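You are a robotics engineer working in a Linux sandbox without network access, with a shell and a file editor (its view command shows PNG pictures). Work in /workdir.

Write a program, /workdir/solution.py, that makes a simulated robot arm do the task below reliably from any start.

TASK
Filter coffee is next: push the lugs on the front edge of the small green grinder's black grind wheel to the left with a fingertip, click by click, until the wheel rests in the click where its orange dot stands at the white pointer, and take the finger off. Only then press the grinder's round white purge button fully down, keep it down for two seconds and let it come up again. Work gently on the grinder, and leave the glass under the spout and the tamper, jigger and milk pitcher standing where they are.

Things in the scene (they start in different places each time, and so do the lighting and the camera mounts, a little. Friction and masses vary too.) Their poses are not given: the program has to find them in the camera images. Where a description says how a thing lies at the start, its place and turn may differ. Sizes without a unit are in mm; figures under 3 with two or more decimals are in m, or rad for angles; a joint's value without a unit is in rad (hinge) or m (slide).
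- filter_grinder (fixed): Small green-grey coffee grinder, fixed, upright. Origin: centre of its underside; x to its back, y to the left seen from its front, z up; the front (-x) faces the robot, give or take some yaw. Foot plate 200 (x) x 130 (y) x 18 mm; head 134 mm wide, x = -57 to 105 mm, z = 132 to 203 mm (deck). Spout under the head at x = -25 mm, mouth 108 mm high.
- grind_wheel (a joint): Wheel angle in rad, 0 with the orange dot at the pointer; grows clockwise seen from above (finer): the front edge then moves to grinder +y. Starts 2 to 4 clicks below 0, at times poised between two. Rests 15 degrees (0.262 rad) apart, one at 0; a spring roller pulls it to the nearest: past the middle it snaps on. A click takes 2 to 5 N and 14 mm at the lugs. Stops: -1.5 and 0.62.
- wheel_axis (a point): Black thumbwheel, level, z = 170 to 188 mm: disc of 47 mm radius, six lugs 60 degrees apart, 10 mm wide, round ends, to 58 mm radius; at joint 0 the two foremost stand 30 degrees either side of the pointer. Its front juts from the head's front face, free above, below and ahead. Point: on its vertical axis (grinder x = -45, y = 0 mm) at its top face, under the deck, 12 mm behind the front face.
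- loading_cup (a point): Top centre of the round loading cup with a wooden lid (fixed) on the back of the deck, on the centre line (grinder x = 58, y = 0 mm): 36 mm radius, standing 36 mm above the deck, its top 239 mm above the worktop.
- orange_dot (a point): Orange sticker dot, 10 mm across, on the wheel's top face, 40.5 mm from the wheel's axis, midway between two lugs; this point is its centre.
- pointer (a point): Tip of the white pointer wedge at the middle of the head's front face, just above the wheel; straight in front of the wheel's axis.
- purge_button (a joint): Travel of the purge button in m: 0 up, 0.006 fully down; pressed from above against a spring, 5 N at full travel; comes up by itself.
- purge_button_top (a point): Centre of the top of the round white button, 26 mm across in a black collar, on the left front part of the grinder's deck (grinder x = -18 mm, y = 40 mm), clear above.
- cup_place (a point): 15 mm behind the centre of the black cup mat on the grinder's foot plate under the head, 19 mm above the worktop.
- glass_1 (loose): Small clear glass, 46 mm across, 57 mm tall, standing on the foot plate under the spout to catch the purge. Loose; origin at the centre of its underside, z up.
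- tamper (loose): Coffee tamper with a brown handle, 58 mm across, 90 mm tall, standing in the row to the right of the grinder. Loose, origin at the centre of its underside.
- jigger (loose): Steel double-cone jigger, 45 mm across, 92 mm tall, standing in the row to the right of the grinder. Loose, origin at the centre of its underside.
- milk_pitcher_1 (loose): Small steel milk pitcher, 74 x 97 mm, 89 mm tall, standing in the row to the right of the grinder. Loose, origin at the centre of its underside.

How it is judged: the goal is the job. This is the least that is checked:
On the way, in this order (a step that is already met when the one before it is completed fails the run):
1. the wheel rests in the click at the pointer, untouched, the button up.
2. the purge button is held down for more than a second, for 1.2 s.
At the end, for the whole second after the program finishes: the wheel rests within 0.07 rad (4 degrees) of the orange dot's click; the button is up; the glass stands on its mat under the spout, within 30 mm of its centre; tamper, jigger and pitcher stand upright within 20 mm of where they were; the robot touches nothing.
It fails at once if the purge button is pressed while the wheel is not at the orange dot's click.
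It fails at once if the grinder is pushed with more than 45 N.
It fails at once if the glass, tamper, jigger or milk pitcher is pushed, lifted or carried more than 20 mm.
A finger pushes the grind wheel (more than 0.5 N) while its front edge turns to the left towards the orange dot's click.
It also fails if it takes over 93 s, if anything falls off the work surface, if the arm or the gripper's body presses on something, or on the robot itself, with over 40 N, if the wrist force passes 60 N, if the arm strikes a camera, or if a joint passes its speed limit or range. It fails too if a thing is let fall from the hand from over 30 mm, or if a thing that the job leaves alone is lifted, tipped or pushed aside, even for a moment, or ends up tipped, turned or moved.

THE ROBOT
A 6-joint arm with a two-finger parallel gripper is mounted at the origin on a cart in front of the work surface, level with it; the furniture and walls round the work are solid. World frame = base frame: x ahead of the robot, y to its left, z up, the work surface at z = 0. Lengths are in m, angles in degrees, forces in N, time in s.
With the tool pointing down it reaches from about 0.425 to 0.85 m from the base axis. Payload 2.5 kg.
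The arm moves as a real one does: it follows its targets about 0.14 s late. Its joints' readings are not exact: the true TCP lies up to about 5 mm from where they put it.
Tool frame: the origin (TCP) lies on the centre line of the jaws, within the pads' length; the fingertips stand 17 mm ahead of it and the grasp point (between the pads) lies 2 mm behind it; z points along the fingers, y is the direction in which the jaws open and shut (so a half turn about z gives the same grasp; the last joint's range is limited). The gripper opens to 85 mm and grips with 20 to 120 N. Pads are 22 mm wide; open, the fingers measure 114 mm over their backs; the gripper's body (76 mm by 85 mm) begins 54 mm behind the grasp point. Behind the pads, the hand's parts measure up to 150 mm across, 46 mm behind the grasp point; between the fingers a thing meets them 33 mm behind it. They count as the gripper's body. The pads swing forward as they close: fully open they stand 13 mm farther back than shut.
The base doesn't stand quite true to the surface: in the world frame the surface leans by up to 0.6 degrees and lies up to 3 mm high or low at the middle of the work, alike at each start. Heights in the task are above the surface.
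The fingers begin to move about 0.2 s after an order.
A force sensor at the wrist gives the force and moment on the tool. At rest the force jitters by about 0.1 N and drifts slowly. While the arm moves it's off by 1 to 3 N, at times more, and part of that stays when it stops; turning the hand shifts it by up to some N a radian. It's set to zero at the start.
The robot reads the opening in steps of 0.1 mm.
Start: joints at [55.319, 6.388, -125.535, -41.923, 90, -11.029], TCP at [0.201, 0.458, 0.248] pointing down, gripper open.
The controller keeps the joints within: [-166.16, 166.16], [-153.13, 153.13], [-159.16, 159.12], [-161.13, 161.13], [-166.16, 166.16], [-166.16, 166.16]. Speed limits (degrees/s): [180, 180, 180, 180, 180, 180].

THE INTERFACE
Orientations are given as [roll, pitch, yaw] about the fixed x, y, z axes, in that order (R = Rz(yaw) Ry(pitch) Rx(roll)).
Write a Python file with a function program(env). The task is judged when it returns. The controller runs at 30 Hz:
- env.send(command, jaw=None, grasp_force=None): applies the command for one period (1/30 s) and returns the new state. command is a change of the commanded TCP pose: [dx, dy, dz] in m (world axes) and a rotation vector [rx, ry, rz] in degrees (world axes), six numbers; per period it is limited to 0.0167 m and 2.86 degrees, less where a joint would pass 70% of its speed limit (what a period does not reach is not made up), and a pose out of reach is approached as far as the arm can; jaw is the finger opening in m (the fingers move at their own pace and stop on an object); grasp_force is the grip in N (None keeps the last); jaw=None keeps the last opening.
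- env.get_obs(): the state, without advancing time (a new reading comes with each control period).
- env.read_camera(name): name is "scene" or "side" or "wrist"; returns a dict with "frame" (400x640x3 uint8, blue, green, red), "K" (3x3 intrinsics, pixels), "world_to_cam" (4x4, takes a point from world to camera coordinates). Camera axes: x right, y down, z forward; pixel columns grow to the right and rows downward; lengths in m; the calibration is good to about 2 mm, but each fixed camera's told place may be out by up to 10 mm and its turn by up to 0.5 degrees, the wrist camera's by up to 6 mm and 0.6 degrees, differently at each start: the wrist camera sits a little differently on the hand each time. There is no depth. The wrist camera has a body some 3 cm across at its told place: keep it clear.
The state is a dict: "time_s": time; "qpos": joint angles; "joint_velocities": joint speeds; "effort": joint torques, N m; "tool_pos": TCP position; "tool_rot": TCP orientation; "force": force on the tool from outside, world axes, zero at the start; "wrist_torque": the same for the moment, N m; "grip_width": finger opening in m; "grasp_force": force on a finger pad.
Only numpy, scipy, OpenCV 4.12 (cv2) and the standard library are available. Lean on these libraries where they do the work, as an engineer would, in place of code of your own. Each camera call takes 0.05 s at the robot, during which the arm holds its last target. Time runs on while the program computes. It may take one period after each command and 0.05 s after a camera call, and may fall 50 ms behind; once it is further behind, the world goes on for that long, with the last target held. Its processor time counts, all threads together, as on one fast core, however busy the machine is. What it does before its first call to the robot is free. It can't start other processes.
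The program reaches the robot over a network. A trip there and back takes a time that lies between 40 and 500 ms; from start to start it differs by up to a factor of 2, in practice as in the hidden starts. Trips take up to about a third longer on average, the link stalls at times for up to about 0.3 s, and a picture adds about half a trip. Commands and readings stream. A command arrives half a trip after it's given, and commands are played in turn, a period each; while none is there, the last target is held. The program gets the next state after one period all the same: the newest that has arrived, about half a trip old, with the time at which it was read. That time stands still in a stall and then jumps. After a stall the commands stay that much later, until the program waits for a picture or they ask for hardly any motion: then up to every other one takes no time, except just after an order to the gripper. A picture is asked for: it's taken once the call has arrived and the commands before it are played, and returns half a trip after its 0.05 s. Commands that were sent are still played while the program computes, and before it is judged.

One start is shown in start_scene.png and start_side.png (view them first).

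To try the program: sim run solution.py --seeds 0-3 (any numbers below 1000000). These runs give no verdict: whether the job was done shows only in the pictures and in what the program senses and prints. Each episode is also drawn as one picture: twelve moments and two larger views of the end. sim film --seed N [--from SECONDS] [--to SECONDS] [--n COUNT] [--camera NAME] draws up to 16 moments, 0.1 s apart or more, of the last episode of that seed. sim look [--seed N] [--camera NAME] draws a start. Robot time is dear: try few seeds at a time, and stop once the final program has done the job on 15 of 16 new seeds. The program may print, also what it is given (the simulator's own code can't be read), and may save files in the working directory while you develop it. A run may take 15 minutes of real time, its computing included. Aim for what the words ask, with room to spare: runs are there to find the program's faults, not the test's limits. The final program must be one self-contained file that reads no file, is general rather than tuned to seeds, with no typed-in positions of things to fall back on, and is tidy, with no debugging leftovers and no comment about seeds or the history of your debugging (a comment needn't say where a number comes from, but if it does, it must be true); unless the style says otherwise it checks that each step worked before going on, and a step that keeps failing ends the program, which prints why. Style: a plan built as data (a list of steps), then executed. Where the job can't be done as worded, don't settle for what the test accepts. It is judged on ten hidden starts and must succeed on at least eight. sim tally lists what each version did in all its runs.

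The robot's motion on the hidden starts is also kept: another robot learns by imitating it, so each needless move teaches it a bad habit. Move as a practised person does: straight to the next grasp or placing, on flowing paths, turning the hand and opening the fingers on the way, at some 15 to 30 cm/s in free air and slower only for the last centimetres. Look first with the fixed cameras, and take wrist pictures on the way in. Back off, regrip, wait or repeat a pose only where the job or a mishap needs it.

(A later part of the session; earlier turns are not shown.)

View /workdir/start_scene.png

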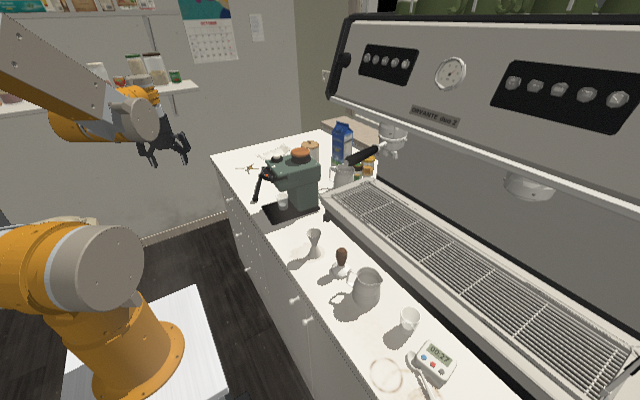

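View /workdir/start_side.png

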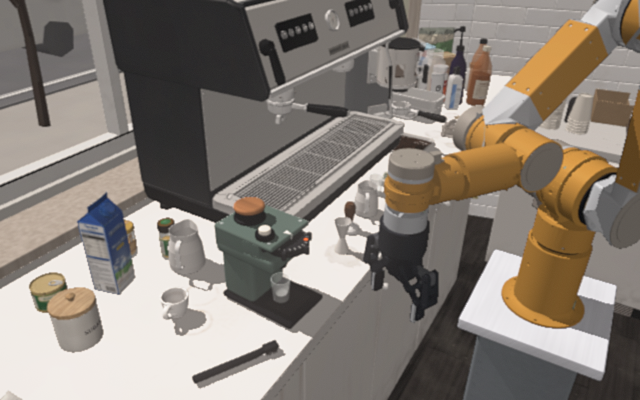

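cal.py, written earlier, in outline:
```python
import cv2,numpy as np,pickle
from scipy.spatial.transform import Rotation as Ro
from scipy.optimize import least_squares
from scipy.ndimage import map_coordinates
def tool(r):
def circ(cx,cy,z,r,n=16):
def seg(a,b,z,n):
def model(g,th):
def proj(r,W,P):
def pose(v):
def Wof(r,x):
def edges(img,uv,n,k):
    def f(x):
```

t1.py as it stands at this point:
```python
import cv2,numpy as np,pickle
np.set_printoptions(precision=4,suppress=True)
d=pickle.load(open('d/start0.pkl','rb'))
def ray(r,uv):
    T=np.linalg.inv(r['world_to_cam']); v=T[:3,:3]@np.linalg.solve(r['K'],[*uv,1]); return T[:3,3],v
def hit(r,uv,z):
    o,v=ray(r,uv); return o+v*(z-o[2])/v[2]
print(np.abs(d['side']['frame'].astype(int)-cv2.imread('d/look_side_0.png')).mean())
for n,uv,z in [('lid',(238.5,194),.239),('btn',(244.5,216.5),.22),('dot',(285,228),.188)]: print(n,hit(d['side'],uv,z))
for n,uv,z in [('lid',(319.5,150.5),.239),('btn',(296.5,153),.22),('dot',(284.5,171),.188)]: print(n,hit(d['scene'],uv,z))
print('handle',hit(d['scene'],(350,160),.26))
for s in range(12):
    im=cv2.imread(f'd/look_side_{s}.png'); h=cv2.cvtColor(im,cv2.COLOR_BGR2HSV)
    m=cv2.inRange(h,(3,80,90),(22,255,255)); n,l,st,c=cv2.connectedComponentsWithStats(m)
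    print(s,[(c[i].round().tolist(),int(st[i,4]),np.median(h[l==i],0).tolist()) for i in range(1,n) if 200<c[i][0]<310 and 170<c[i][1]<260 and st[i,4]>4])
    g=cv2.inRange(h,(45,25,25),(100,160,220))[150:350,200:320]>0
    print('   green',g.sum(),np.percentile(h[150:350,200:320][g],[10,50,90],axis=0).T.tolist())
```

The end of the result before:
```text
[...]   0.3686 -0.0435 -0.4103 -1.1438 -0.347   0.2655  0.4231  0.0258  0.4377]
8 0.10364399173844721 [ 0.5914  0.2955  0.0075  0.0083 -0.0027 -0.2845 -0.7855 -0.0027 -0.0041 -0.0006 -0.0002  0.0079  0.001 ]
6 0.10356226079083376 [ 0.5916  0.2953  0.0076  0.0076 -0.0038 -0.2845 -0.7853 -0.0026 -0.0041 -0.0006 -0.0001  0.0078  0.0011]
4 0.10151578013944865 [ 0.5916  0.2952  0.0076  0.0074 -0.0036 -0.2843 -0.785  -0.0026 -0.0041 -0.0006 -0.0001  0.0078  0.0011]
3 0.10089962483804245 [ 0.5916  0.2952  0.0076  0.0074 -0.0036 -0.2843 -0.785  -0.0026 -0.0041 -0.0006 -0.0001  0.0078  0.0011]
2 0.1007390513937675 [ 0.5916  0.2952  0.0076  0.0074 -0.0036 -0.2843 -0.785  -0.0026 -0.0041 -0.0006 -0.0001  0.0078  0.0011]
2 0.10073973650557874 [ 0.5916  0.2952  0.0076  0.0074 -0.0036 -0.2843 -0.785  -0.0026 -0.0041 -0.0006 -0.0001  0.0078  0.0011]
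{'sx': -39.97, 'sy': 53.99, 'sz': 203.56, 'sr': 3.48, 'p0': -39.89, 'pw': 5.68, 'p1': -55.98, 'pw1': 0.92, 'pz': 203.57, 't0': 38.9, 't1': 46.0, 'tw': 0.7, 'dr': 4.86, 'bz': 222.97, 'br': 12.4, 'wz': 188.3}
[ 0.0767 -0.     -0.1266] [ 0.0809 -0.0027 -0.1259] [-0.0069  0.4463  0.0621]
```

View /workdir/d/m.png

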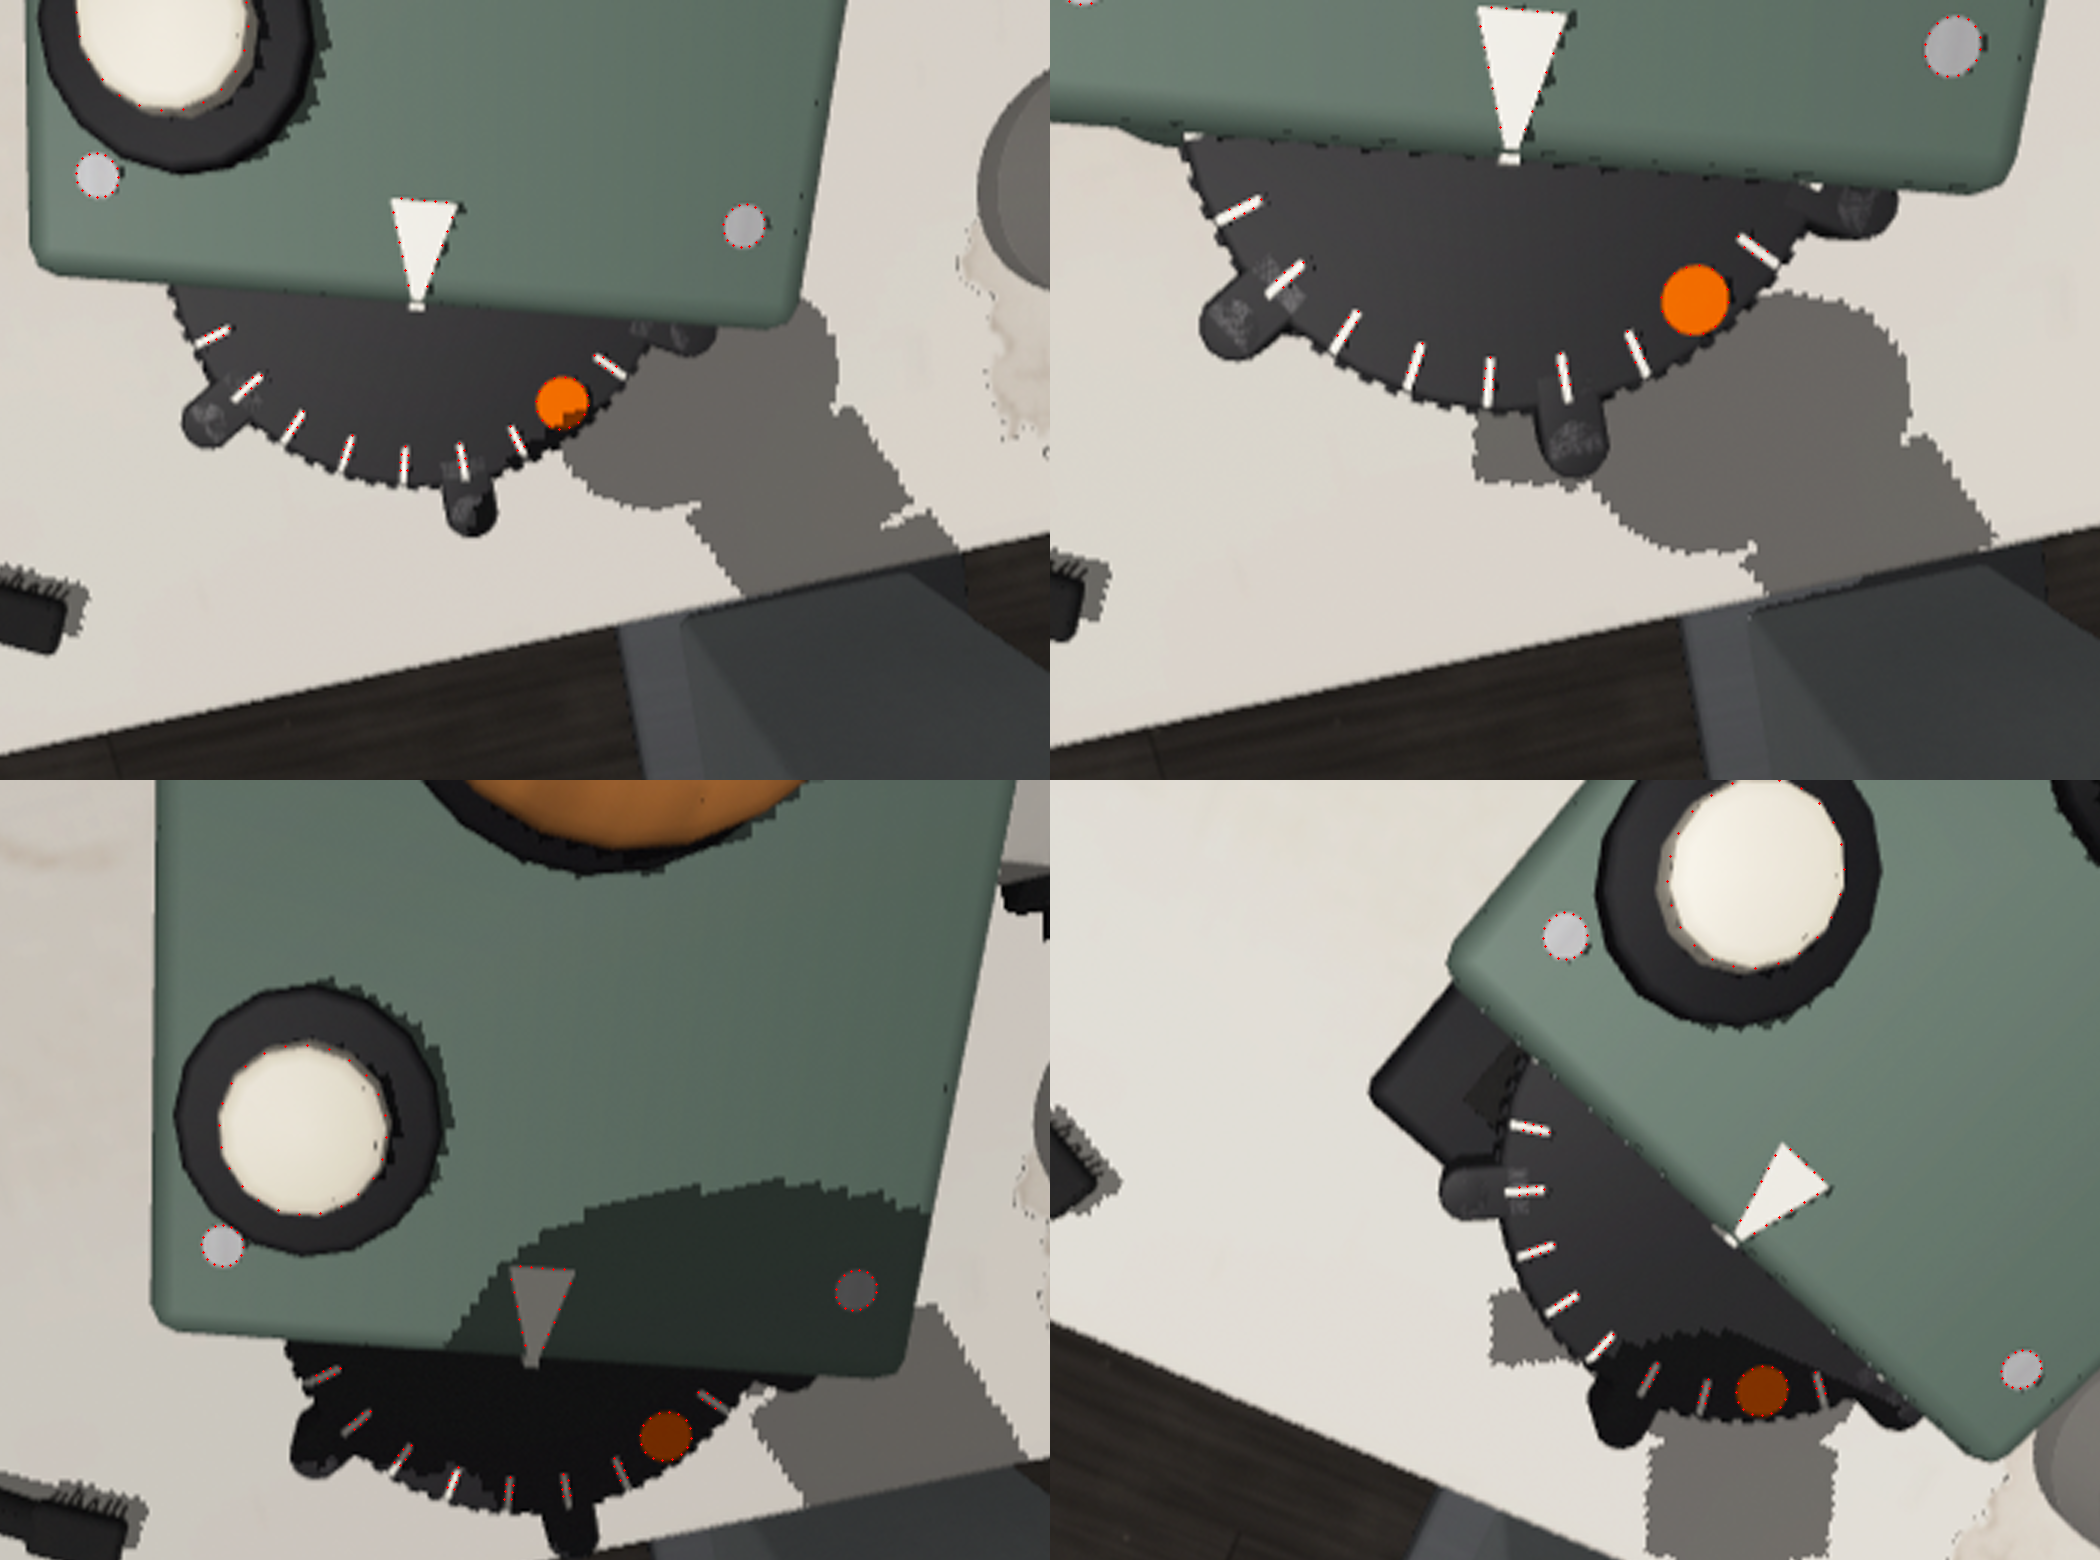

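```bash
cd /workdir; python3 -c "
import pickle,cv2,numpy as np
p,l=pickle.load(open('d/p1.pkl','rb'))
def z(im,x0,y0,w,h,k=7):
    c=cv2.resize(np.clip(im[y0:y0+h,x0:x0+w]*3.,0,255).astype('u1'),None,fx=k,fy=k,interpolation=cv2.INTER_NEAREST)
    for x in range((x0+9)//10*10,x0+w,10): cv2.putText(c,str(x),((x-x0)*k,12),0,.4,(0,255,255)); cv2.line(c,((x-x0)*k+k//2,14),((x-x0)*k+k//2,24),(0,255,255))
    for y in range((y0+9)//10*10,y0+h,10): cv2.putText(c,str(y),(12,(y-y0)*k+8),0,.4,(0,255,255)); cv2.line(c,(0,(y-y0)*k+k//2),(10,(y-y0)*k+k//2),(0,255,255))
    return c
cv2.imwrite('d/a.png',np.hstack([z(p[1]['frame'],125,260,95,140),z(p[1]['frame'],440,260,95,140),z(p[3]['frame'],280,260,100,140)]))"
```

View /workdir/d/a.png

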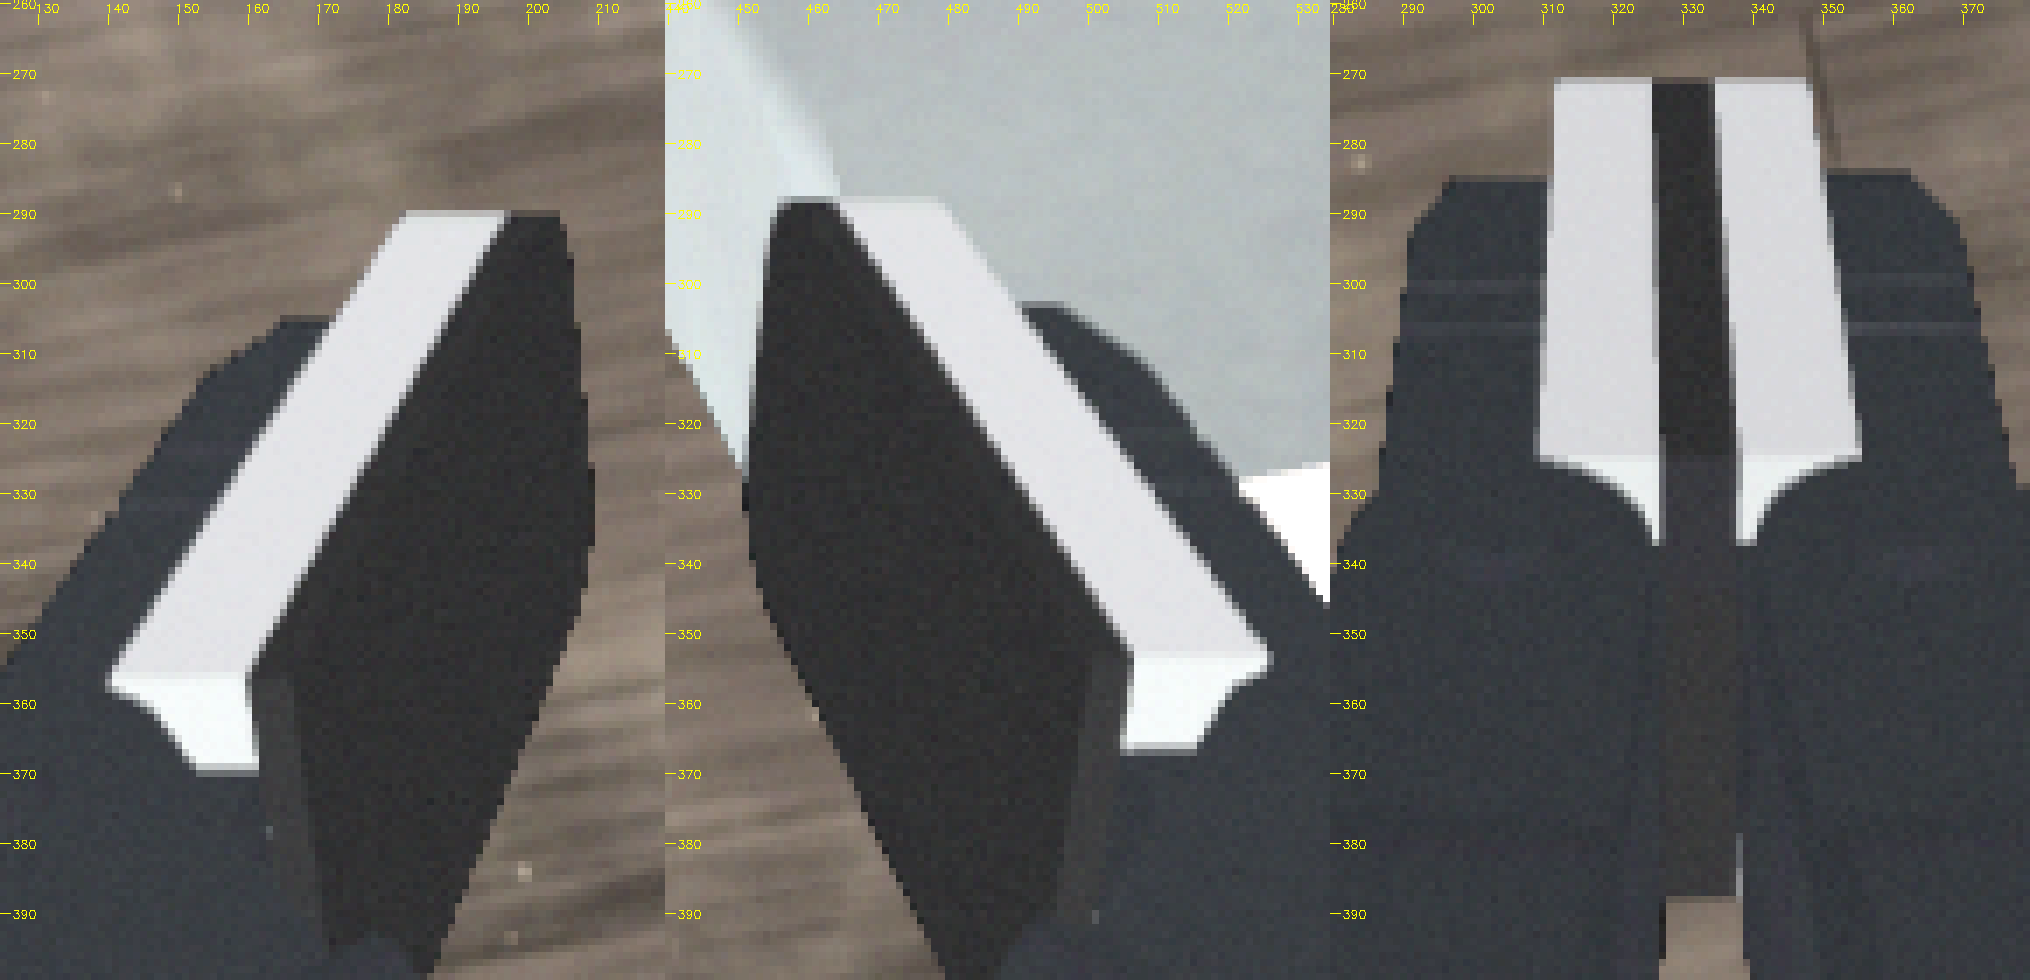

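```bash
cd /workdir; for s in 0 1 2 3 4 5 6 7 8 9 10 11; do p=$(sim look --seed $s --camera wrist | awk '{print $2}'); cp $p d/look_wrist_$s.png; done
cat > t4.py <<'E'
from cal import *
x,Xt=pickle.load(open('d/cal.pkl','rb')); Xt=Xt.copy(); Xt[2,3]=-.1245
K=p[0]['K']
def bp(uv,ax,val):
    v=Xt[:3,:3]@np.linalg.solve(K,[*uv,1]);return (Xt[:3,3]+v*(val-Xt[ax,3])/v[ax])*1e3
for u in [(181.8,290),(197,290),(139.5,356.3),(159.5,356),(463.5,288.2),(479.2,288.2),(506,353),(525.8,353),(311.7,271),(348.2,271),(309.2,324.6),(355.2,324.6),(326.7,324.6),(337.7,324.6)]: print(u,bp(u,0,.011))
for u in [(152.5,369.3),(161.5,369.3),(504.7,366.3),(515.5,366.3)]: print(u,bp(u,2,-.0335))
t=[np.clip(cv2.imread(f'd/look_wrist_{s}.png')[250:,90:570]*2.,0,255).astype('u1') for s in range(12)]
cv2.imwrite('d/m.png',np.vstack([np.hstack(t[i:i+3]) for i in (0,3,6,9)]))
E
python3 t4.py
```

View /workdir/d/m.png

```text
(181.8, 290) [ 11.     -49.2961  -0.6903]
(197, 290) [ 11.     -44.2455  -0.727 ]
(139.5, 356.3) [ 11.     -49.3691 -34.3427]
(159.5, 356) [ 11.     -44.3021 -34.2611]
(463.5, 288.2) [11.     44.6302 -0.1762]
(479.2, 288.2) [11.     49.8823 -0.2144]
(506, 353) [ 11.      44.7635 -33.7011]
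(525.8, 353) [ 11.      49.8744 -33.737 ]
(311.7, 271) [11.     -6.4578 12.7162]
(348.2, 271) [11.      6.8032 12.6184]
(309.2, 324.6) [ 11.      -6.4152 -20.7387]
(355.2, 324.6) [ 11.       6.7887 -20.8328]
(326.7, 324.6) [ 11.      -1.3916 -20.7745]
(337.7, 324.6) [ 11.       1.7658 -20.797 ]
(152.5, 369.3) [  6.3025 -46.9659 -33.5   ]
(161.5, 369.3) [  6.2891 -44.6256 -33.5   ]
(504.7, 366.3) [  6.7182  45.0685 -33.5   ]
(515.5, 366.3) [  6.7021  47.9058 -33.5   ]
```

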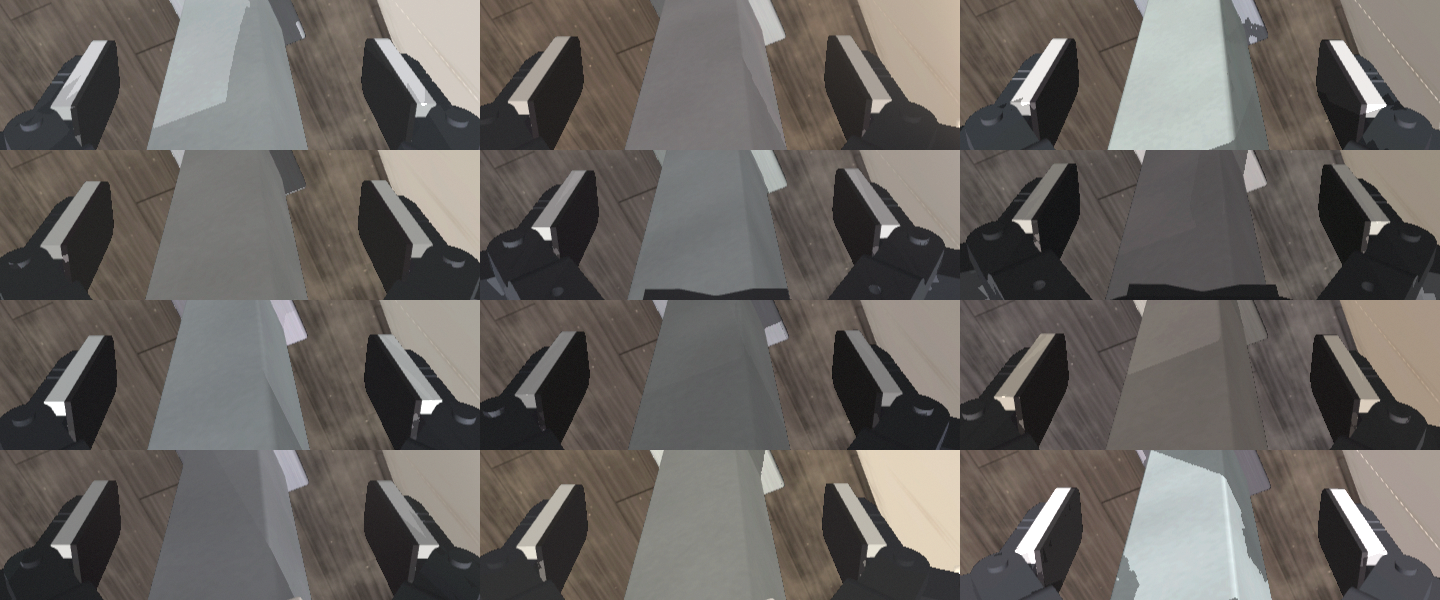

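```bash
cd /workdir; cat > solution.py <<'E'
"""Set the filter grinder's wheel to its orange dot, then purge for two seconds.

The fixed cameras give the grinder's rough place. The wrist camera, located against the
hand's own pads, then gives its exact pose and the wheel's angle. One pad's inner face
pushes a lug round to the pointer, and the shut fingers press the button.

Units are m, rad, N and s. A hand pose is (x, y, z, yaw) with the tool pointing down.
"""
from collections import namedtuple

import cv2
import numpy as np
from scipy.ndimage import map_coordinates
from scipy.optimize import least_squares
from scipy.spatial.transform import Rotation

cv2.setNumThreads(1)

# The grinder, in its own frame.
LID = np.array([0.058, 0.0, 0.237])
LID_RADIUS = 0.036
BUTTON = np.array([-0.018, 0.040, 0.224])
BUTTON_TRAVEL = 0.006
AXIS = np.array([-0.045, 0.0, 0.188])
DOT_ORBIT, DOT_RADIUS = 0.0405, 0.005
CLICK = np.radians(15)
LUG_FROM_DOT = np.radians(30)
LUG_HALF_WIDTH = 0.005
MARKS_Z = 0.2035

# The robot.
RATE = 30
START_POSE = np.array([0.201, 0.458, 0.248, np.radians(55.319 + 11.029)])
TIP_AHEAD = 0.017
FAST, NEAR, CAREFUL, STROKE, CREEP = 0.26, 0.16, 0.05, 0.03, 0.004
TURN_RATE = np.radians(70)
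BLEND_PERIODS = 12

# The job. Viewpoints are hand poses in the grinder's frame.
ENTRY_VIEW = (-0.085, -0.008, 0.290, np.radians(15))
WHEEL_VIEW = (-0.080, 0.032, 0.275, -LUG_FROM_DOT)
EXIT_VIEW = (-0.065, 0.035, 0.300, -LUG_FROM_DOT)
PUSH_OPENING = 0.030
PUSH_RADIUS = 0.061      # of the TCP: the pad clears the disc by 3 mm and covers 8 mm of the lug
PUSH_Z, CLEAR_Z = 0.190, 0.220
RUN_UP = np.radians(7)
STOP_SHORT = np.radians(1)
WHEEL_TOLERANCE = 0.05
BOTTOM_FORCE = 8.0
FORCE_LIMIT = 25.0
HOLD_TIME = 2.0


class StepFailed(Exception):
    """A step did not do its work; the message says why."""


# ---------------------------------------------------------------- geometry

def transform(position, rotation):
    matrix = np.eye(4)
    matrix[:3, :3], matrix[:3, 3] = rotation.as_matrix(), position
    return matrix


def apply(matrix, points):
    return points @ matrix[:3, :3].T + matrix[:3, 3]


def turned(points, angle):
    """Points turned about z; the angles broadcast against the points."""
    x, y, z = np.moveaxis(np.asarray(points, float), -1, 0)
    c, s = np.cos(angle), np.sin(angle)
    return np.stack(np.broadcast_arrays(c * x - s * y, s * x + c * y, z), -1)


def on_wheel(points, angle):
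    """Wheel points (from its axis, at angle 0) in the grinder's frame."""
    return AXIS + turned(points, -angle)


class Grinder(namedtuple("Grinder", "x y z roll pitch yaw wheel button", defaults=(0.0, 0.0))):
    """The grinder's pose in the world and the values of its two joints."""

    def frame(self):
        return transform(self[:3], Rotation.from_euler("xyz", self[3:6]))

    def local(self, point):
        return apply(np.linalg.inv(self.frame()), point)

    def hand(self, x, y, z, yaw):
        """A hand pose given in the grinder's frame, in the world."""
        return np.r_[apply(self.frame(), np.array([x, y, z])), self.yaw + yaw]


class View:
    """A picture with its calibration; shift corrects the camera's place along its own axes."""

    def __init__(self, picture, shift=(0, 0, 0)):
        self.image, self.K = picture["frame"], np.asarray(picture["K"])
        self.to_camera = np.array(picture["world_to_cam"])
        self.to_camera[:3, 3] -= shift
        self.to_world = np.linalg.inv(self.to_camera)
        self.eye = self.to_world[:3, 3]

    def pixels(self, camera_points):
        scaled = camera_points @ self.K.T
        return scaled[..., :2] / scaled[..., 2:]

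    def project(self, points):
        return self.pixels(apply(self.to_camera, points))

    def at_height(self, pixel, z):
        ray = self.to_world[:3, :3] @ np.linalg.solve(self.K, [*pixel, 1.0])
        return self.eye + ray * (z - self.eye[2]) / ray[2]

    def orange_discs(self, z, radius):
        """Centres of the orange blobs that have the size of a level disc at height z."""
        hsv = cv2.cvtColor(self.image, cv2.COLOR_BGR2HSV)
        mask = cv2.inRange(hsv, (3, 100, 50), (19, 255, 255))
        _, _, stats, centres = cv2.connectedComponentsWithStats(mask)
        square = radius * np.array([[0, 0, 0], [1, 0, 0], [0, 1, 0]])
        discs = []
        for area, pixel in zip(stats[1:, cv2.CC_STAT_AREA], centres[1:]):
            if area < 30:
                continue
            centre = self.at_height(pixel, z)
            corners = self.project(centre + square)
            if 0.5 < area / (np.pi * abs(np.linalg.det(corners[1:] - corners[0]))) < 1.9:
                discs.append(centre)
        return discs

    def red(self, blur):
        """The red channel, in which all the marks are brighter than what lies round them."""
        return cv2.GaussianBlur(self.image[..., 2].astype(np.float32), (0, 0), blur)


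def sample(image, pixels):
    return map_coordinates(image, [pixels[..., 1], pixels[..., 0]], order=1, mode="nearest")


# ---------------------------------------------------------------- outlines
# An outline is an (n, 3, 3) array: a point on an edge, a point a little further along
# the edge, and a point a little to its dark side.

def outline(points, along, dark):
    return np.stack([points, points + 1e-4 * along, points + 1e-4 * dark], axis=1)


def circle(centre, radius, count):
    angles = np.arange(count) * 2 * np.pi / count
    outward = turned([1, 0, 0], angles)
    return outline(centre + radius * outward, turned([0, 1, 0], angles), outward)


def edge(start, end, dark, count):
    start, end = np.array(start), np.array(end)
    along = (end - start) / np.linalg.norm(end - start)
    return outline(np.linspace(start, end, count), along, np.array(dark))


def mirrored(*outlines):
    half = np.concatenate(outlines)
    return np.concatenate([half, half * [1, -1, 1]])


# The deck's two front screws and the pointer wedge.
DECK_MARKS = mirrored(
    circle([-0.040, 0.054, MARKS_Z], 0.0035, 16),
    edge([-0.0399, 0.001, MARKS_Z], [-0.0399, 0.004, MARKS_Z], [1, 0, 0], 3),
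    edge([-0.042, 0.00505, MARKS_Z], [-0.053, 0.0018, MARKS_Z], [-0.28, 0.96, 0], 6))
BUTTON_RIM = circle(BUTTON - [0, 0, 0.001], 0.0124, 24)
DOT_CENTRE = np.array([-DOT_ORBIT, 0, 0.0003])
TICK = np.concatenate([
    mirrored(edge([-0.0405, 0.0007, 0.0003], [-0.0435, 0.0007, 0.0003], [0, 1, 0], 3)),
    edge([-0.0389, -0.0002, 0.0003], [-0.0389, 0.0002, 0.0003], [1, 0, 0], 2)])
WHEEL_MARKS = np.concatenate([circle(DOT_CENTRE, 0.0049, 16)]
                             + [turned(TICK, k * CLICK) for k in range(-9, 10) if k])
WHEEL_SHOWS_BEFORE_X = -0.063
# The open pads in the tool frame: both sides of the grey strip, the ledge above it, the black tip.
PADS = mirrored(
    edge([0.011, 0.0445, -0.004], [0.011, 0.0445, -0.031], [0, -1, 0], 10),
    edge([0.011, 0.0496, -0.014], [0.011, 0.0496, -0.031], [0, 1, 0], 7),
    edge([0.0065, 0.0454, -0.0335], [0.0065, 0.0468, -0.0335], [-1, 0, 0], 4),
    edge([0.011, 0.0424, -0.0005], [0.011, 0.0437, -0.0005], [0, 0, 1], 4))


def edge_normals(pixels):
    """Unit normals, towards the dark side, of a projected outline."""
    along = pixels[..., 1, :] - pixels[..., 0, :]
    normals = along[..., ::-1] * [1, -1] / np.linalg.norm(along, axis=-1, keepdims=True)
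    dark = pixels[..., 2, :] - pixels[..., 0, :]
    return normals * np.sign(np.sum(normals * dark, axis=-1, keepdims=True))


def contrast(image, bright, dark):
    """Relative step from the bright to the dark pixels, capped so that no one edge dominates."""
    return np.clip(np.log((sample(image, bright) + 10) / (sample(image, dark) + 10)), -0.4, 0.4)


def find_edges(image, points, normals, reach):
    """The strongest bright-to-dark step within reach pixels along each normal, and whether it is clear."""
    steps = np.arange(-reach - 0.75, reach + 0.8, 0.25)
    profile = sample(image, points[:, None] + steps[:, None] * normals[:, None])
    drop, steps = profile[:, :-6] - profile[:, 6:], steps[3:-3]
    strongest = drop.max(axis=1)
    near_peak = abs(steps - steps[drop.argmax(axis=1), None]) < 1.6
    weight = np.clip(drop - strongest[:, None] / 2, 0, None) * near_peak
    offset = weight @ steps / (weight.sum(axis=1) + 1e-9)
    inside = np.all((points > reach) & (points < np.array(image.shape[::-1]) - reach), axis=1)
    return points + offset[:, None] * normals, inside & (strongest > 0.08 * (profile.mean(axis=1) + 20))


def fit_outline(image, project, guess, spread):
    """Fit project(parameters), an outline in pixels, to the picture's edges.

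    Returns the parameters and, for each outline point, whether it lies on an edge.
    """
    guess, spread = np.array(guess, float), np.array(spread)
    fitted = guess
    for reach in (7, 4, 2):
        pixels = project(fitted)
        normals = edge_normals(pixels)
        edges, clear = find_edges(image, pixels[:, 0], normals, reach)

        def misfit(parameters):
            return np.sum((project(parameters)[:, 0] - edges) * normals, axis=1)

        fitted = least_squares(lambda p: np.r_[misfit(p)[clear], 0.4 * (p - guess) / spread], fitted,
                               x_scale=spread, loss="soft_l1", f_scale=0.4, ftol=1e-3, max_nfev=12).x
    return fitted, clear & (abs(misfit(fitted)) < 1.2)


# ---------------------------------------------------------------- perception

def rough_grinder(side, scene):
    """The grinder's rough pose: its lid in both fixed cameras, its yaw from where the button is."""
    white = cv2.morphologyEx(side.image.min(axis=2), cv2.MORPH_TOPHAT, np.ones((21, 21), np.uint8))
    white = cv2.GaussianBlur(white.astype(np.float32), (0, 0), 3)
    blue, green, red = cv2.split(cv2.blur(side.image, (5, 5)).astype(np.float32))
    greenness = green / (np.maximum(red, blue) + red + 1) * 2 - 1
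    yaws = np.radians(np.arange(-50, 51, 1.0))
    bare_deck = np.array([[-0.015, -0.030, MARKS_Z], [-0.025, -0.045, MARKS_Z], [0.025, 0.050, MARKS_Z]])
    found = []
    for lid in side.orange_discs(LID[2], LID_RADIUS):
        scores = sample(white, side.project(lid + turned(BUTTON - LID, yaws)))
        yaw = yaws[scores.argmax()]
        deck = sample(greenness, side.project(lid + turned(bare_deck - LID, yaw)))
        if scores.max() > 30 and np.median(deck) > 0.03:
            found.append((scores.max(), yaw, lid))
    if not found:
        raise StepFailed("the side camera shows no green deck with a wooden lid and a white button")
    _, yaw, lid = max(found, key=lambda entry: entry[0])
    same_lid = [other for other in scene.orange_discs(LID[2], LID_RADIUS) if np.linalg.norm(other - lid) < 0.06]
    x, y, _ = np.mean([lid] + same_lid, axis=0) - turned(LID, yaw)
    return Grinder(x, y, 0.0, 0.0, 0.0, yaw)


def wrist_camera_shift(view, tool):
    """How far the wrist camera sits from its told place, judged by where it sees the open pads."""
    pads = apply(view.to_camera @ tool, PADS)
    image = view.red(0.6)
    span = np.linspace(-0.009, 0.009, 13)
    shifts = np.stack(np.meshgrid(span, span, span), -1).reshape(-1, 3)
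    pixels = view.pixels(pads[:, 0] - shifts[:, None])
    across = 4 * edge_normals(view.pixels(pads))
    guess = shifts[contrast(image, pixels - across, pixels + across).sum(axis=1).argmax()]
    shift, matched = fit_outline(image, lambda s: view.pixels(pads - s), guess, [0.005] * 3)
    if matched.mean() < 0.7:
        raise StepFailed(f"only {matched.mean():.0%} of the pads' outline shows in the wrist camera")
    return shift


def find_dot(view, grinder):
    """The orange dot in the world: the blob of its size nearest to the wheel's front half."""
    front = apply(grinder.frame(), on_wheel(DOT_CENTRE / 2, 0.0))
    dots = view.orange_discs(front[2], DOT_RADIUS)
    dot = min(dots, key=lambda point: np.linalg.norm(point - front), default=None)
    if dot is None or np.linalg.norm(dot - front) > 0.08:
        raise StepFailed("the wrist camera shows no orange dot on the wheel")
    return dot


def search_grinder(view, rough):
    """Of the poses that put the dot where it is seen, the one whose other marks match best."""
    dot = find_dot(view, rough)
    yaw, wheel, z = (grid.ravel() for grid in np.meshgrid(
        rough.yaw + np.radians(np.arange(-16, 17, 2)), np.radians(np.arange(-70, -19, 2.5)),
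        np.linspace(-0.012, 0.012, 5)))
    dots = dot + (dot - view.eye) * (z / (dot - view.eye)[2])[:, None]
    origins = dots - turned(on_wheel(DOT_CENTRE, wheel), yaw)
    marks = np.concatenate([DECK_MARKS[::2], BUTTON_RIM[::3]])
    across = 25 * (marks[:, 2] - marks[:, 0])
    bright, dark = (view.project(origins[:, None] + turned(marks[:, 0] + side * across, yaw[:, None]))
                    for side in (-1, 1))
    best = contrast(view.red(1.5), bright, dark).sum(axis=1).argmax()
    return Grinder(*origins[best], 0.0, 0.0, yaw[best], wheel[best])


def measure_grinder(view, near):
    """The grinder's pose and joints from one wrist picture, given its pose to a few mm."""
    x, y, _ = near.local(find_dot(view, near)) - AXIS
    near = near._replace(wheel=np.arctan2(y, -x), button=0.0)
    wheel_marks = WHEEL_MARKS[on_wheel(WHEEL_MARKS[:, 0], near.wheel)[:, 0] < WHEEL_SHOWS_BEFORE_X]
    # On the camera's side the button's white flank hides its rim.
    rim = BUTTON_RIM[(BUTTON_RIM[:, 2] - BUTTON_RIM[:, 0]) @ (near.local(view.eye) - BUTTON) < 0]

    def project(parameters):
        grinder = Grinder(*parameters)
        marks = np.concatenate([DECK_MARKS, on_wheel(wheel_marks, grinder.wheel), rim - [0, 0, grinder.button]])
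        return view.project(apply(grinder.frame(), marks))

    fitted, matched = fit_outline(view.red(0.6), project, near, [0.01] * 3 + [0.004] * 2 + [0.1, 0.1, 0.01])
    share = min(matched[:len(DECK_MARKS)].mean(), matched[len(DECK_MARKS):].mean())
    if share < 0.6:
        raise StepFailed(f"only {share:.0%} of the grinder's marks match the wrist picture")
    return Grinder(*fitted)


# ---------------------------------------------------------------- motion

class Arm:
    """Streams poses to the robot and keeps track of the commanded one."""

    def __init__(self, env):
        self.env, self.pose, self.state = env, START_POSE.copy(), env.get_obs()

    def step(self, pose, jaw=None):
        change = pose - self.pose
        self.state = self.env.send([*change[:3], 0.0, 0.0, np.degrees(change[3])], jaw=jaw)
        self.pose = np.array(pose)

    def blended(self, legs):
        """One pose a period along the legs, (pose, speed) pairs, with corners and ends rounded."""
        poses = np.array([self.pose] + [pose for pose, _ in legs])
        changes = np.diff(poses, axis=0)
        durations = np.maximum(np.linalg.norm(changes[:, :3], axis=1) / [speed for _, speed in legs],
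                               abs(changes[:, 3]) / TURN_RATE)
        knots = np.r_[0, np.cumsum(durations * RATE + 1e-6)]
        periods = np.arange(2 - BLEND_PERIODS, np.ceil(knots[-1]) + BLEND_PERIODS)
        window = np.hanning(BLEND_PERIODS + 2)[1:-1]
        return np.column_stack([np.convolve(np.interp(periods, knots, values), window / window.sum(), "valid")
                                for values in poses.T])

    def move(self, legs, jaw=None, guarded=True):
        """Follow the legs; a guarded move is broken off if the hand meets something hard."""
        for pose in self.blended(legs):
            self.step(pose, jaw)
            jaw = None
            force = np.linalg.norm(self.state["force"])
            if guarded and force > FORCE_LIMIT:
                raise StepFailed(f"the hand met {force:.0f} N of resistance")


# ---------------------------------------------------------------- the steps

class Job:
    """The robot, and what it has found out so far."""

    def __init__(self, env):
        self.env, self.arm = env, Arm(env)
        self.camera_shift = self.grinder = None

    def wrist_view(self):
        return View(self.env.read_camera("wrist"), self.camera_shift)

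    def look(self):
        """Measure the grinder again; a picture that cannot be read is taken once more."""
        try:
            self.grinder = measure_grinder(self.wrist_view(), self.grinder)
        except StepFailed:
            self.grinder = measure_grinder(self.wrist_view(), self.grinder)


def find_grinder(job):
    job.grinder = rough_grinder(View(job.env.read_camera("side")), View(job.env.read_camera("scene")))


def find_pads(job):
    view, state = View(job.env.read_camera("wrist")), job.env.get_obs()
    tool = transform(state["tool_pos"], Rotation.from_euler("xyz", state["tool_rot"], degrees=True))
    job.camera_shift = wrist_camera_shift(view, tool)


def approach(job):
    job.arm.move([(job.grinder.hand(*ENTRY_VIEW), FAST)], jaw=PUSH_OPENING)
    view = job.wrist_view()
    job.grinder = search_grinder(view, job.grinder)
    job.grinder = measure_grinder(view, job.grinder)


def turn_wheel(job):
    """Lower a pad behind the lug that leads the dot and follow it round, click by click."""
    grinder, arm = job.grinder, job.arm
    sense = -np.sign(grinder.wheel)

    def behind_lug(wheel, z):
        lug = wheel + sense * LUG_FROM_DOT
        x, y, _ = on_wheel([-PUSH_RADIUS, sense * (PUSH_OPENING / 2 - LUG_HALF_WIDTH), 0], lug)
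        return grinder.hand(x, y, z, -lug)

    first, last = grinder.wheel - sense * RUN_UP, -sense * STOP_SHORT
    try:
        arm.move([(behind_lug(first, CLEAR_Z), NEAR), (behind_lug(first, PUSH_Z), CAREFUL)]
                 + [(behind_lug(wheel, PUSH_Z), STROKE) for wheel in np.linspace(first, last, 20)])
        way_out = behind_lug(last - sense * RUN_UP / 2, CLEAR_Z)
    except StepFailed as reason:
        print(f"stroke broken off: {reason}")
        way_out = np.r_[arm.pose[:2], behind_lug(last, CLEAR_Z)[2], arm.pose[3]]
    arm.move([(way_out, NEAR / 2), (grinder.hand(*WHEEL_VIEW), NEAR)], guarded=False)
    job.look()
    require_wheel_set(job)


def purge(job):
    """Press the button until it meets its stop, hold it there and withdraw."""
    grinder, arm = job.grinder, job.arm

    def tip_at(height):
        return grinder.hand(*(BUTTON + [0, 0, TIP_AHEAD + height]), WHEEL_VIEW[3])

    free = arm.state["force"][2]
    try:
        arm.move([(tip_at(0.016), NEAR), (tip_at(0.001), CAREFUL), (tip_at(0.002 - BUTTON_TRAVEL), STROKE / 2)],
                 jaw=0.0)
        while arm.state["force"][2] - free < BOTTOM_FORCE:
            if arm.pose[2] < tip_at(-BUTTON_TRAVEL - 0.006)[2]:
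                raise StepFailed("the fingers did not feel the button's stop")
            arm.step(arm.pose - [0, 0, CREEP / RATE, 0])
        release_time = arm.state["time_s"] + HOLD_TIME
        while arm.state["time_s"] < release_time:
            arm.step(arm.pose)
    finally:
        arm.move([(tip_at(0.012), CAREFUL), (grinder.hand(*EXIT_VIEW), NEAR)], guarded=False)


def require_wheel_set(job):
    if abs(job.grinder.wheel) > WHEEL_TOLERANCE:
        raise StepFailed(f"the dot rests {np.degrees(job.grinder.wheel):+.1f} degrees from the pointer")


def check_result(job):
    job.look()
    require_wheel_set(job)
    if job.grinder.button > BUTTON_TRAVEL / 2:
        raise StepFailed(f"the button is still {job.grinder.button * 1000:.0f} mm down")


Step = namedtuple("Step", "name action tries")

PLAN = [
    Step("find the grinder with the fixed cameras", find_grinder, 3),
    Step("locate the wrist camera against the pads", find_pads, 3),
    Step("approach and measure the wheel", approach, 3),
    Step("turn the dot to the pointer", turn_wheel, 3),
    Step("hold the purge button down", purge, 2),
    Step("check the wheel and the button", check_result, 2),
]


def program(env):
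    job = Job(env)
    for step in PLAN:
        for attempt in range(1, step.tries + 1):
            try:
                step.action(job)
                break
            except StepFailed as reason:
                print(f"{step.name}, try {attempt} of {step.tries}: {reason}")
        else:
            print(f"stopped: could not {step.name}")
            return
    print(f"done: the dot rests {np.degrees(job.grinder.wheel):+.1f} degrees from the pointer, the button is up")
E
cat > off.py <<'E'
import pickle,time,cv2,numpy as np
from solution import *
np.set_printoptions(precision=4,suppress=True,linewidth=200)
d=pickle.load(open('d/start0.pkl','rb'));o=d['obs']
tool=transform(o["tool_pos"], Rotation.from_euler("xyz", o["tool_rot"], degrees=True))
for s in range(12):
    V=lambda c:View(dict(d[c],frame=cv2.imread(f'd/look_{c}_{s}.png')))
    t=time.time()
    try: print(s,np.array(rough_grinder(V('side'),V('scene'))),len(V('scene').orange_discs(.237,.036)),end=' ')
    except StepFailed as e: print(e)
    t1=time.time()
    try: print(wrist_camera_shift(V('wrist'),tool),t1-t,time.time()-t1)
    except StepFailed as e: print(e)
g=rough_grinder(View(d['side']),View(d['scene']));sh=wrist_camera_shift(View(d['wrist']),tool)
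p,l=pickle.load(open('d/p1.pkl','rb'))
for r in p:
    v=View(r,sh);t=time.time()
    try:
        a=search_grinder(v,g);t1=time.time();print(np.array(a),t1-t);print('   ',np.array(measure_grinder(v,a)),time.time()-t1)
    except StepFailed as e: print(e)
E
OMP_NUM_THREADS=1 python3 off.py
```

```text
0 [ 0.5851  0.31    0.      0.      0.     -0.2967  0.      0.    ] 3 only 58% of the pads' outline shows in the wrist camera
1 [0.5143 0.2715 0.     0.     0.     0.3491 0.     0.    ] 3 only 54% of the pads' outline shows in the wrist camera
2 [ 0.5572  0.3341  0.      0.      0.     -0.1222  0.      0.    ] 3 only 68% of the pads' outline shows in the wrist camera
3 [ 0.5367  0.2816  0.      0.      0.     -0.0698  0.      0.    ] 3 [-0.0002 -0.0013  0.0023] 0.040152788162231445 0.022703886032104492
4 [ 0.5489  0.3752  0.      0.      0.     -0.1745  0.      0.    ] 2 [-0.0001  0.0014 -0.0045] 0.04821610450744629 0.03349757194519043
5 [ 0.5252  0.2877  0.      0.      0.     -0.0524  0.      0.    ] 3 [-0.0012  0.0037 -0.0017] 0.05523109436035156 0.04655265808105469
6 [0.5471 0.2844 0.     0.     0.     0.0175 0.     0.    ] 2 [-0.0018 -0.0023  0.004 ] 0.059858083724975586 0.03990364074707031
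7 [ 0.5551  0.3403  0.      0.      0.     -0.2793  0.      0.    ] 2 [ 0.0017 -0.0015  0.001 ] 0.058379173278808594 0.033380746841430664
8 [ 0.5622  0.2716  0.      0.      0.     -0.0524  0.      0.    ] 2 only 60% of the pads' outline shows in the wrist camera
9 [0.559  0.3121 0.     0.     0.     0.1745 0.     0.    ] 2 [-0.0022 -0.0016  0.0015] 0.0480036735534668 0.021922588348388672
10 [ 0.5953  0.2811  0.      0.      0.     -0.2094  0.      0.    ] 1 only 64% of the pads' outline shows in the wrist camera
11 [ 0.5169  0.2877  0.      0.      0.     -0.192   0.      0.    ] 3 only 68% of the pads' outline shows in the wrist camera
Traceback (most recent call last):
  File "/workdir/off.py", line 14, in <module>
    g=rough_grinder(View(d['side']),View(d['scene']));sh=wrist_camera_shift(View(d['wrist']),tool)
                                                         ~~~~~~~~~~~~~~~~~~^^^^^^^^^^^^^^^^^^^^^^^
  File "/workdir/solution.py", line 270, in wrist_camera_shift
    raise StepFailed(f"only {matched.mean():.0%} of the pads' outline shows in the wrist camera")
solution.StepFailed: only 58% of the pads' outline shows in the wrist camera
```

```bash
cd /workdir; python3 - <<'E'
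s=open('solution.py').read()
s=s.replace('''shift corrects the camera's place along its own axes."""

    def __init__(self, picture, shift=(0, 0, 0)):''','''correction takes told camera coordinates to true ones."""

    def __init__(self, picture, correction=np.eye(4)):''')
s=s.replace('''np.array(picture["world_to_cam"])
        self.to_camera[:3, 3] -= shift
''','''correction @ picture["world_to_cam"]
''')
s=s.replace('''def wrist_camera_shift(view, tool):
    """How far the wrist camera sits from its told place, judged by where it sees the open pads."""
''','''def wrist_camera_correction(view, tool):
    """The error in the wrist camera's told mounting, judged by where it sees the open pads."""
    def correction(parameters):
        return transform(parameters[:3], Rotation.from_rotvec(parameters[3:]))

''')
s=s.replace("pads[:, 0] - shifts","pads[:, 0] + shifts")
s=s.replace('''    shift, matched = fit_outline(image, lambda s: view.pixels(pads - s), guess, [0.005] * 3)
''','''    fitted, matched = fit_outline(image, lambda p: view.pixels(apply(correction(p), pads)),
                                  np.r_[guess, 0, 0, 0], [0.005] * 3 + [0.002, 0.002, 0.01])
''')
s=s.replace("    return shift\n","    return correction(fitted)\n").replace("wrist_camera_shift","wrist_camera_correction").replace("camera_shift","camera_correction")
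open('solution.py','w').write(s)
E
sed -i 's/wrist_camera_shift/wrist_camera_correction/g; s/print(wrist_camera_correction(V(.wrist.),tool),/C=wrist_camera_correction(V("wrist"),tool);print(C[:3,3],Rotation.from_matrix(C[:3,:3]).as_rotvec(degrees=True),/' off.py
sed -i 's/^from solution import \*/from solution import *\nimport solution\n_f=solution.fit_outline\ndef ff(*a):\n    r=_f(*a);print("[%.2f]"%r[1].mean(),end=" ");return r\nsolution.fit_outline=ff/' off.py
OMP_NUM_THREADS=1 python3 off.py
```

```text
0 [ 0.5851  0.31    0.      0.      0.     -0.2967  0.      0.    ] 3 [0.58] only 58% of the pads' outline shows in the wrist camera
1 [0.5143 0.2715 0.     0.     0.     0.3491 0.     0.    ] 3 [0.52] only 52% of the pads' outline shows in the wrist camera
2 [ 0.5572  0.3341  0.      0.      0.     -0.1222  0.      0.    ] 3 [0.66] only 66% of the pads' outline shows in the wrist camera
3 [ 0.5367  0.2816  0.      0.      0.     -0.0698  0.      0.    ] 3 [0.84] [ 0.0002  0.0013 -0.0023] [-0.0202 -0.0934 -0.1249] 0.0685727596282959 0.051804304122924805
4 [ 0.5489  0.3752  0.      0.      0.     -0.1745  0.      0.    ] 2 [0.84] [-0.0002 -0.0014  0.0045] [-0.0157 -0.0224 -0.3137] 0.039449214935302734 0.032312870025634766
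5 [ 0.5252  0.2877  0.      0.      0.     -0.0524  0.      0.    ] 3 [0.84] [ 0.0015 -0.0037  0.0017] [ 0.0116 -0.0168  0.2962] 0.040047645568847656 0.032564401626586914
6 [0.5471 0.2844 0.     0.     0.     0.0175 0.     0.    ] 2 [0.84] [ 0.0018  0.0023 -0.0039] [-0.0187 -0.0717 -0.2074] 0.03973078727722168 0.028563261032104492
7 [ 0.5551  0.3403  0.      0.      0.     -0.2793  0.      0.    ] 2 [0.84] [-0.002   0.0013 -0.001 ] [-0.0625  0.0112 -0.2246] 0.03932452201843262 0.026870250701904297
8 [ 0.5622  0.2716  0.      0.      0.     -0.0524  0.      0.    ] 2 [0.60] only 60% of the pads' outline shows in the wrist camera
9 [0.559  0.3121 0.     0.     0.     0.1745 0.     0.    ] 2 [0.84] [ 0.0023  0.0018 -0.0015] [0.0986 0.008  0.0854] 0.04093027114868164 0.02869725227355957
10 [ 0.5953  0.2811  0.      0.      0.     -0.2094  0.      0.    ] 1 [0.64] only 64% of the pads' outline shows in the wrist camera
11 [ 0.5169  0.2877  0.      0.      0.     -0.192   0.      0.    ] 3 [0.70] [0.0015 0.0017 0.0138] [-0.0412  0.051   0.175 ] 0.04216289520263672 0.03184795379638672
[0.58] 
Traceback (most recent call last):
  File "/workdir/off.py", line 19, in <module>
    g=rough_grinder(View(d['side']),View(d['scene']));sh=wrist_camera_correction(View(d['wrist']),tool)
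                                                         ~~~~~~~~~~~~~~~~~~~~~~~^^^^^^^^^^^^^^^^^^^^^^^
  File "/workdir/solution.py", line 273, in wrist_camera_correction
    raise StepFailed(f"only {matched.mean():.0%} of the pads' outline shows in the wrist camera")
solution.StepFailed: only 58% of the pads' outline shows in the wrist camera
```

```bash
cd /workdir; sed -i 's/-0.0005\], \[0, 0, 1\], 4/-0.0005], [0, 0, -1], 4/' solution.py; OMP_NUM_THREADS=1 python3 off.py
```

```text
0 [ 0.5851  0.31    0.      0.      0.     -0.2967  0.      0.    ] 3 [1.00] [ 0.002   0.0048 -0.0006] [ 0.1015 -0.1609 -0.3673] 0.0548095703125 0.04811453819274902
1 [0.5143 0.2715 0.     0.     0.     0.3491 0.     0.    ] 3 [1.00] [-0.0042  0.0038 -0.0001] [ 0.1328 -0.0379 -0.193 ] 0.05615592002868652 0.0514979362487793
2 [ 0.5572  0.3341  0.      0.      0.     -0.1222  0.      0.    ] 3 [1.00] [0.0008 0.0055 0.0022] [0.2135 0.0238 0.3429] 0.05848979949951172 0.05756211280822754
3 [ 0.5367  0.2816  0.      0.      0.     -0.0698  0.      0.    ] 3 [1.00] [ 0.0002  0.0012 -0.0023] [-0.0487 -0.0862 -0.1312] 0.05750536918640137 0.058278799057006836
4 [ 0.5489  0.3752  0.      0.      0.     -0.1745  0.      0.    ] 2 [1.00] [-0.0003 -0.0015  0.0045] [-0.0654 -0.0088 -0.3345] 0.05266880989074707 0.04549121856689453
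5 [ 0.5252  0.2877  0.      0.      0.     -0.0524  0.      0.    ] 3 [1.00] [ 0.0015 -0.0038  0.0017] [-0.0427 -0.0163  0.2956] 0.0531463623046875 0.04621458053588867
6 [0.5471 0.2844 0.     0.     0.     0.0175 0.     0.    ] 2 [1.00] [ 0.0019  0.0023 -0.0039] [ 0.006  -0.1018 -0.1762] 0.056397199630737305 0.04715681076049805
7 [ 0.5551  0.3403  0.      0.      0.     -0.2793  0.      0.    ] 2 [1.00] [-0.0019  0.001  -0.001 ] [-0.2112 -0.0093 -0.1946] 0.056023597717285156 0.05459189414978027
8 [ 0.5622  0.2716  0.      0.      0.     -0.0524  0.      0.    ] 2 [1.00] [-0.0023  0.0029 -0.0007] [0.0755 0.0906 0.3569] 0.06761670112609863 0.04997420310974121
9 [0.559  0.3121 0.     0.     0.     0.1745 0.     0.    ] 2 [1.00] [ 0.0022  0.0027 -0.0017] [0.5529 0.0198 0.0664] 0.04264569282531738 0.05403494834899902
10 [ 0.5953  0.2811  0.      0.      0.     -0.2094  0.      0.    ] 1 [1.00] [-0.0037  0.0038  0.0039] [ 0.0727 -0.1292 -0.2112] 0.05838775634765625 0.05387568473815918
11 [ 0.5169  0.2877  0.      0.      0.     -0.192   0.      0.    ] 3 [1.00] [0.0015 0.0055 0.0034] [0.2211 0.0658 0.3445] 0.05853128433227539 0.05804777145385742
[1.00] [ 0.5904  0.2935  0.0059  0.      0.     -0.2967 -0.7854  0.    ] 0.022783994674682617
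[0.95]     [ 0.5903  0.2947  0.006   0.004   0.0017 -0.2916 -0.7844  0.0004] 0.03776860237121582
[ 0.5904  0.2935  0.0059  0.      0.     -0.2967 -0.7854  0.    ] 0.022785663604736328
[0.97]     [ 0.5905  0.2945  0.0059  0.0031  0.0006 -0.2917 -0.7847  0.0004] 0.04920387268066406
[ 0.59    0.2921  0.0059  0.      0.     -0.3316 -0.829   0.    ] 0.027517080307006836
[0.94]     [ 0.5909  0.295   0.006   0.0072  0.0001 -0.291  -0.7849  0.0001] 0.06703662872314453
[ 0.5912  0.2942  0.0059  0.      0.     -0.2618 -0.7418  0.    ] 0.027822256088256836
[0.79]     [ 0.591   0.2951  0.006   0.0092  0.0001 -0.2905 -0.784   0.    ] 0.03226637840270996
[ 0.5859  0.2897 -0.0061  0.      0.     -0.4014 -1.0036  0.    ] 0.02272796630859375
[0.17] only 0% of the grinder's marks match the wrist picture
[ 0.5906  0.2936  0.0059  0.      0.     -0.2967 -0.7854  0.    ] 0.02915477752685547
[1.00]     [ 0.5911  0.2959  0.006   0.0103 -0.0008 -0.2902 -0.7848  0.0001] 0.04635930061340332
[ 0.5907  0.2945  0.0059  0.      0.     -0.2618 -0.7418  0.    ] 0.0230867862701416
[0.98]     [ 0.5905  0.2952  0.006   0.0081  0.0005 -0.291  -0.7849  0.0001] 0.04352307319641113
```

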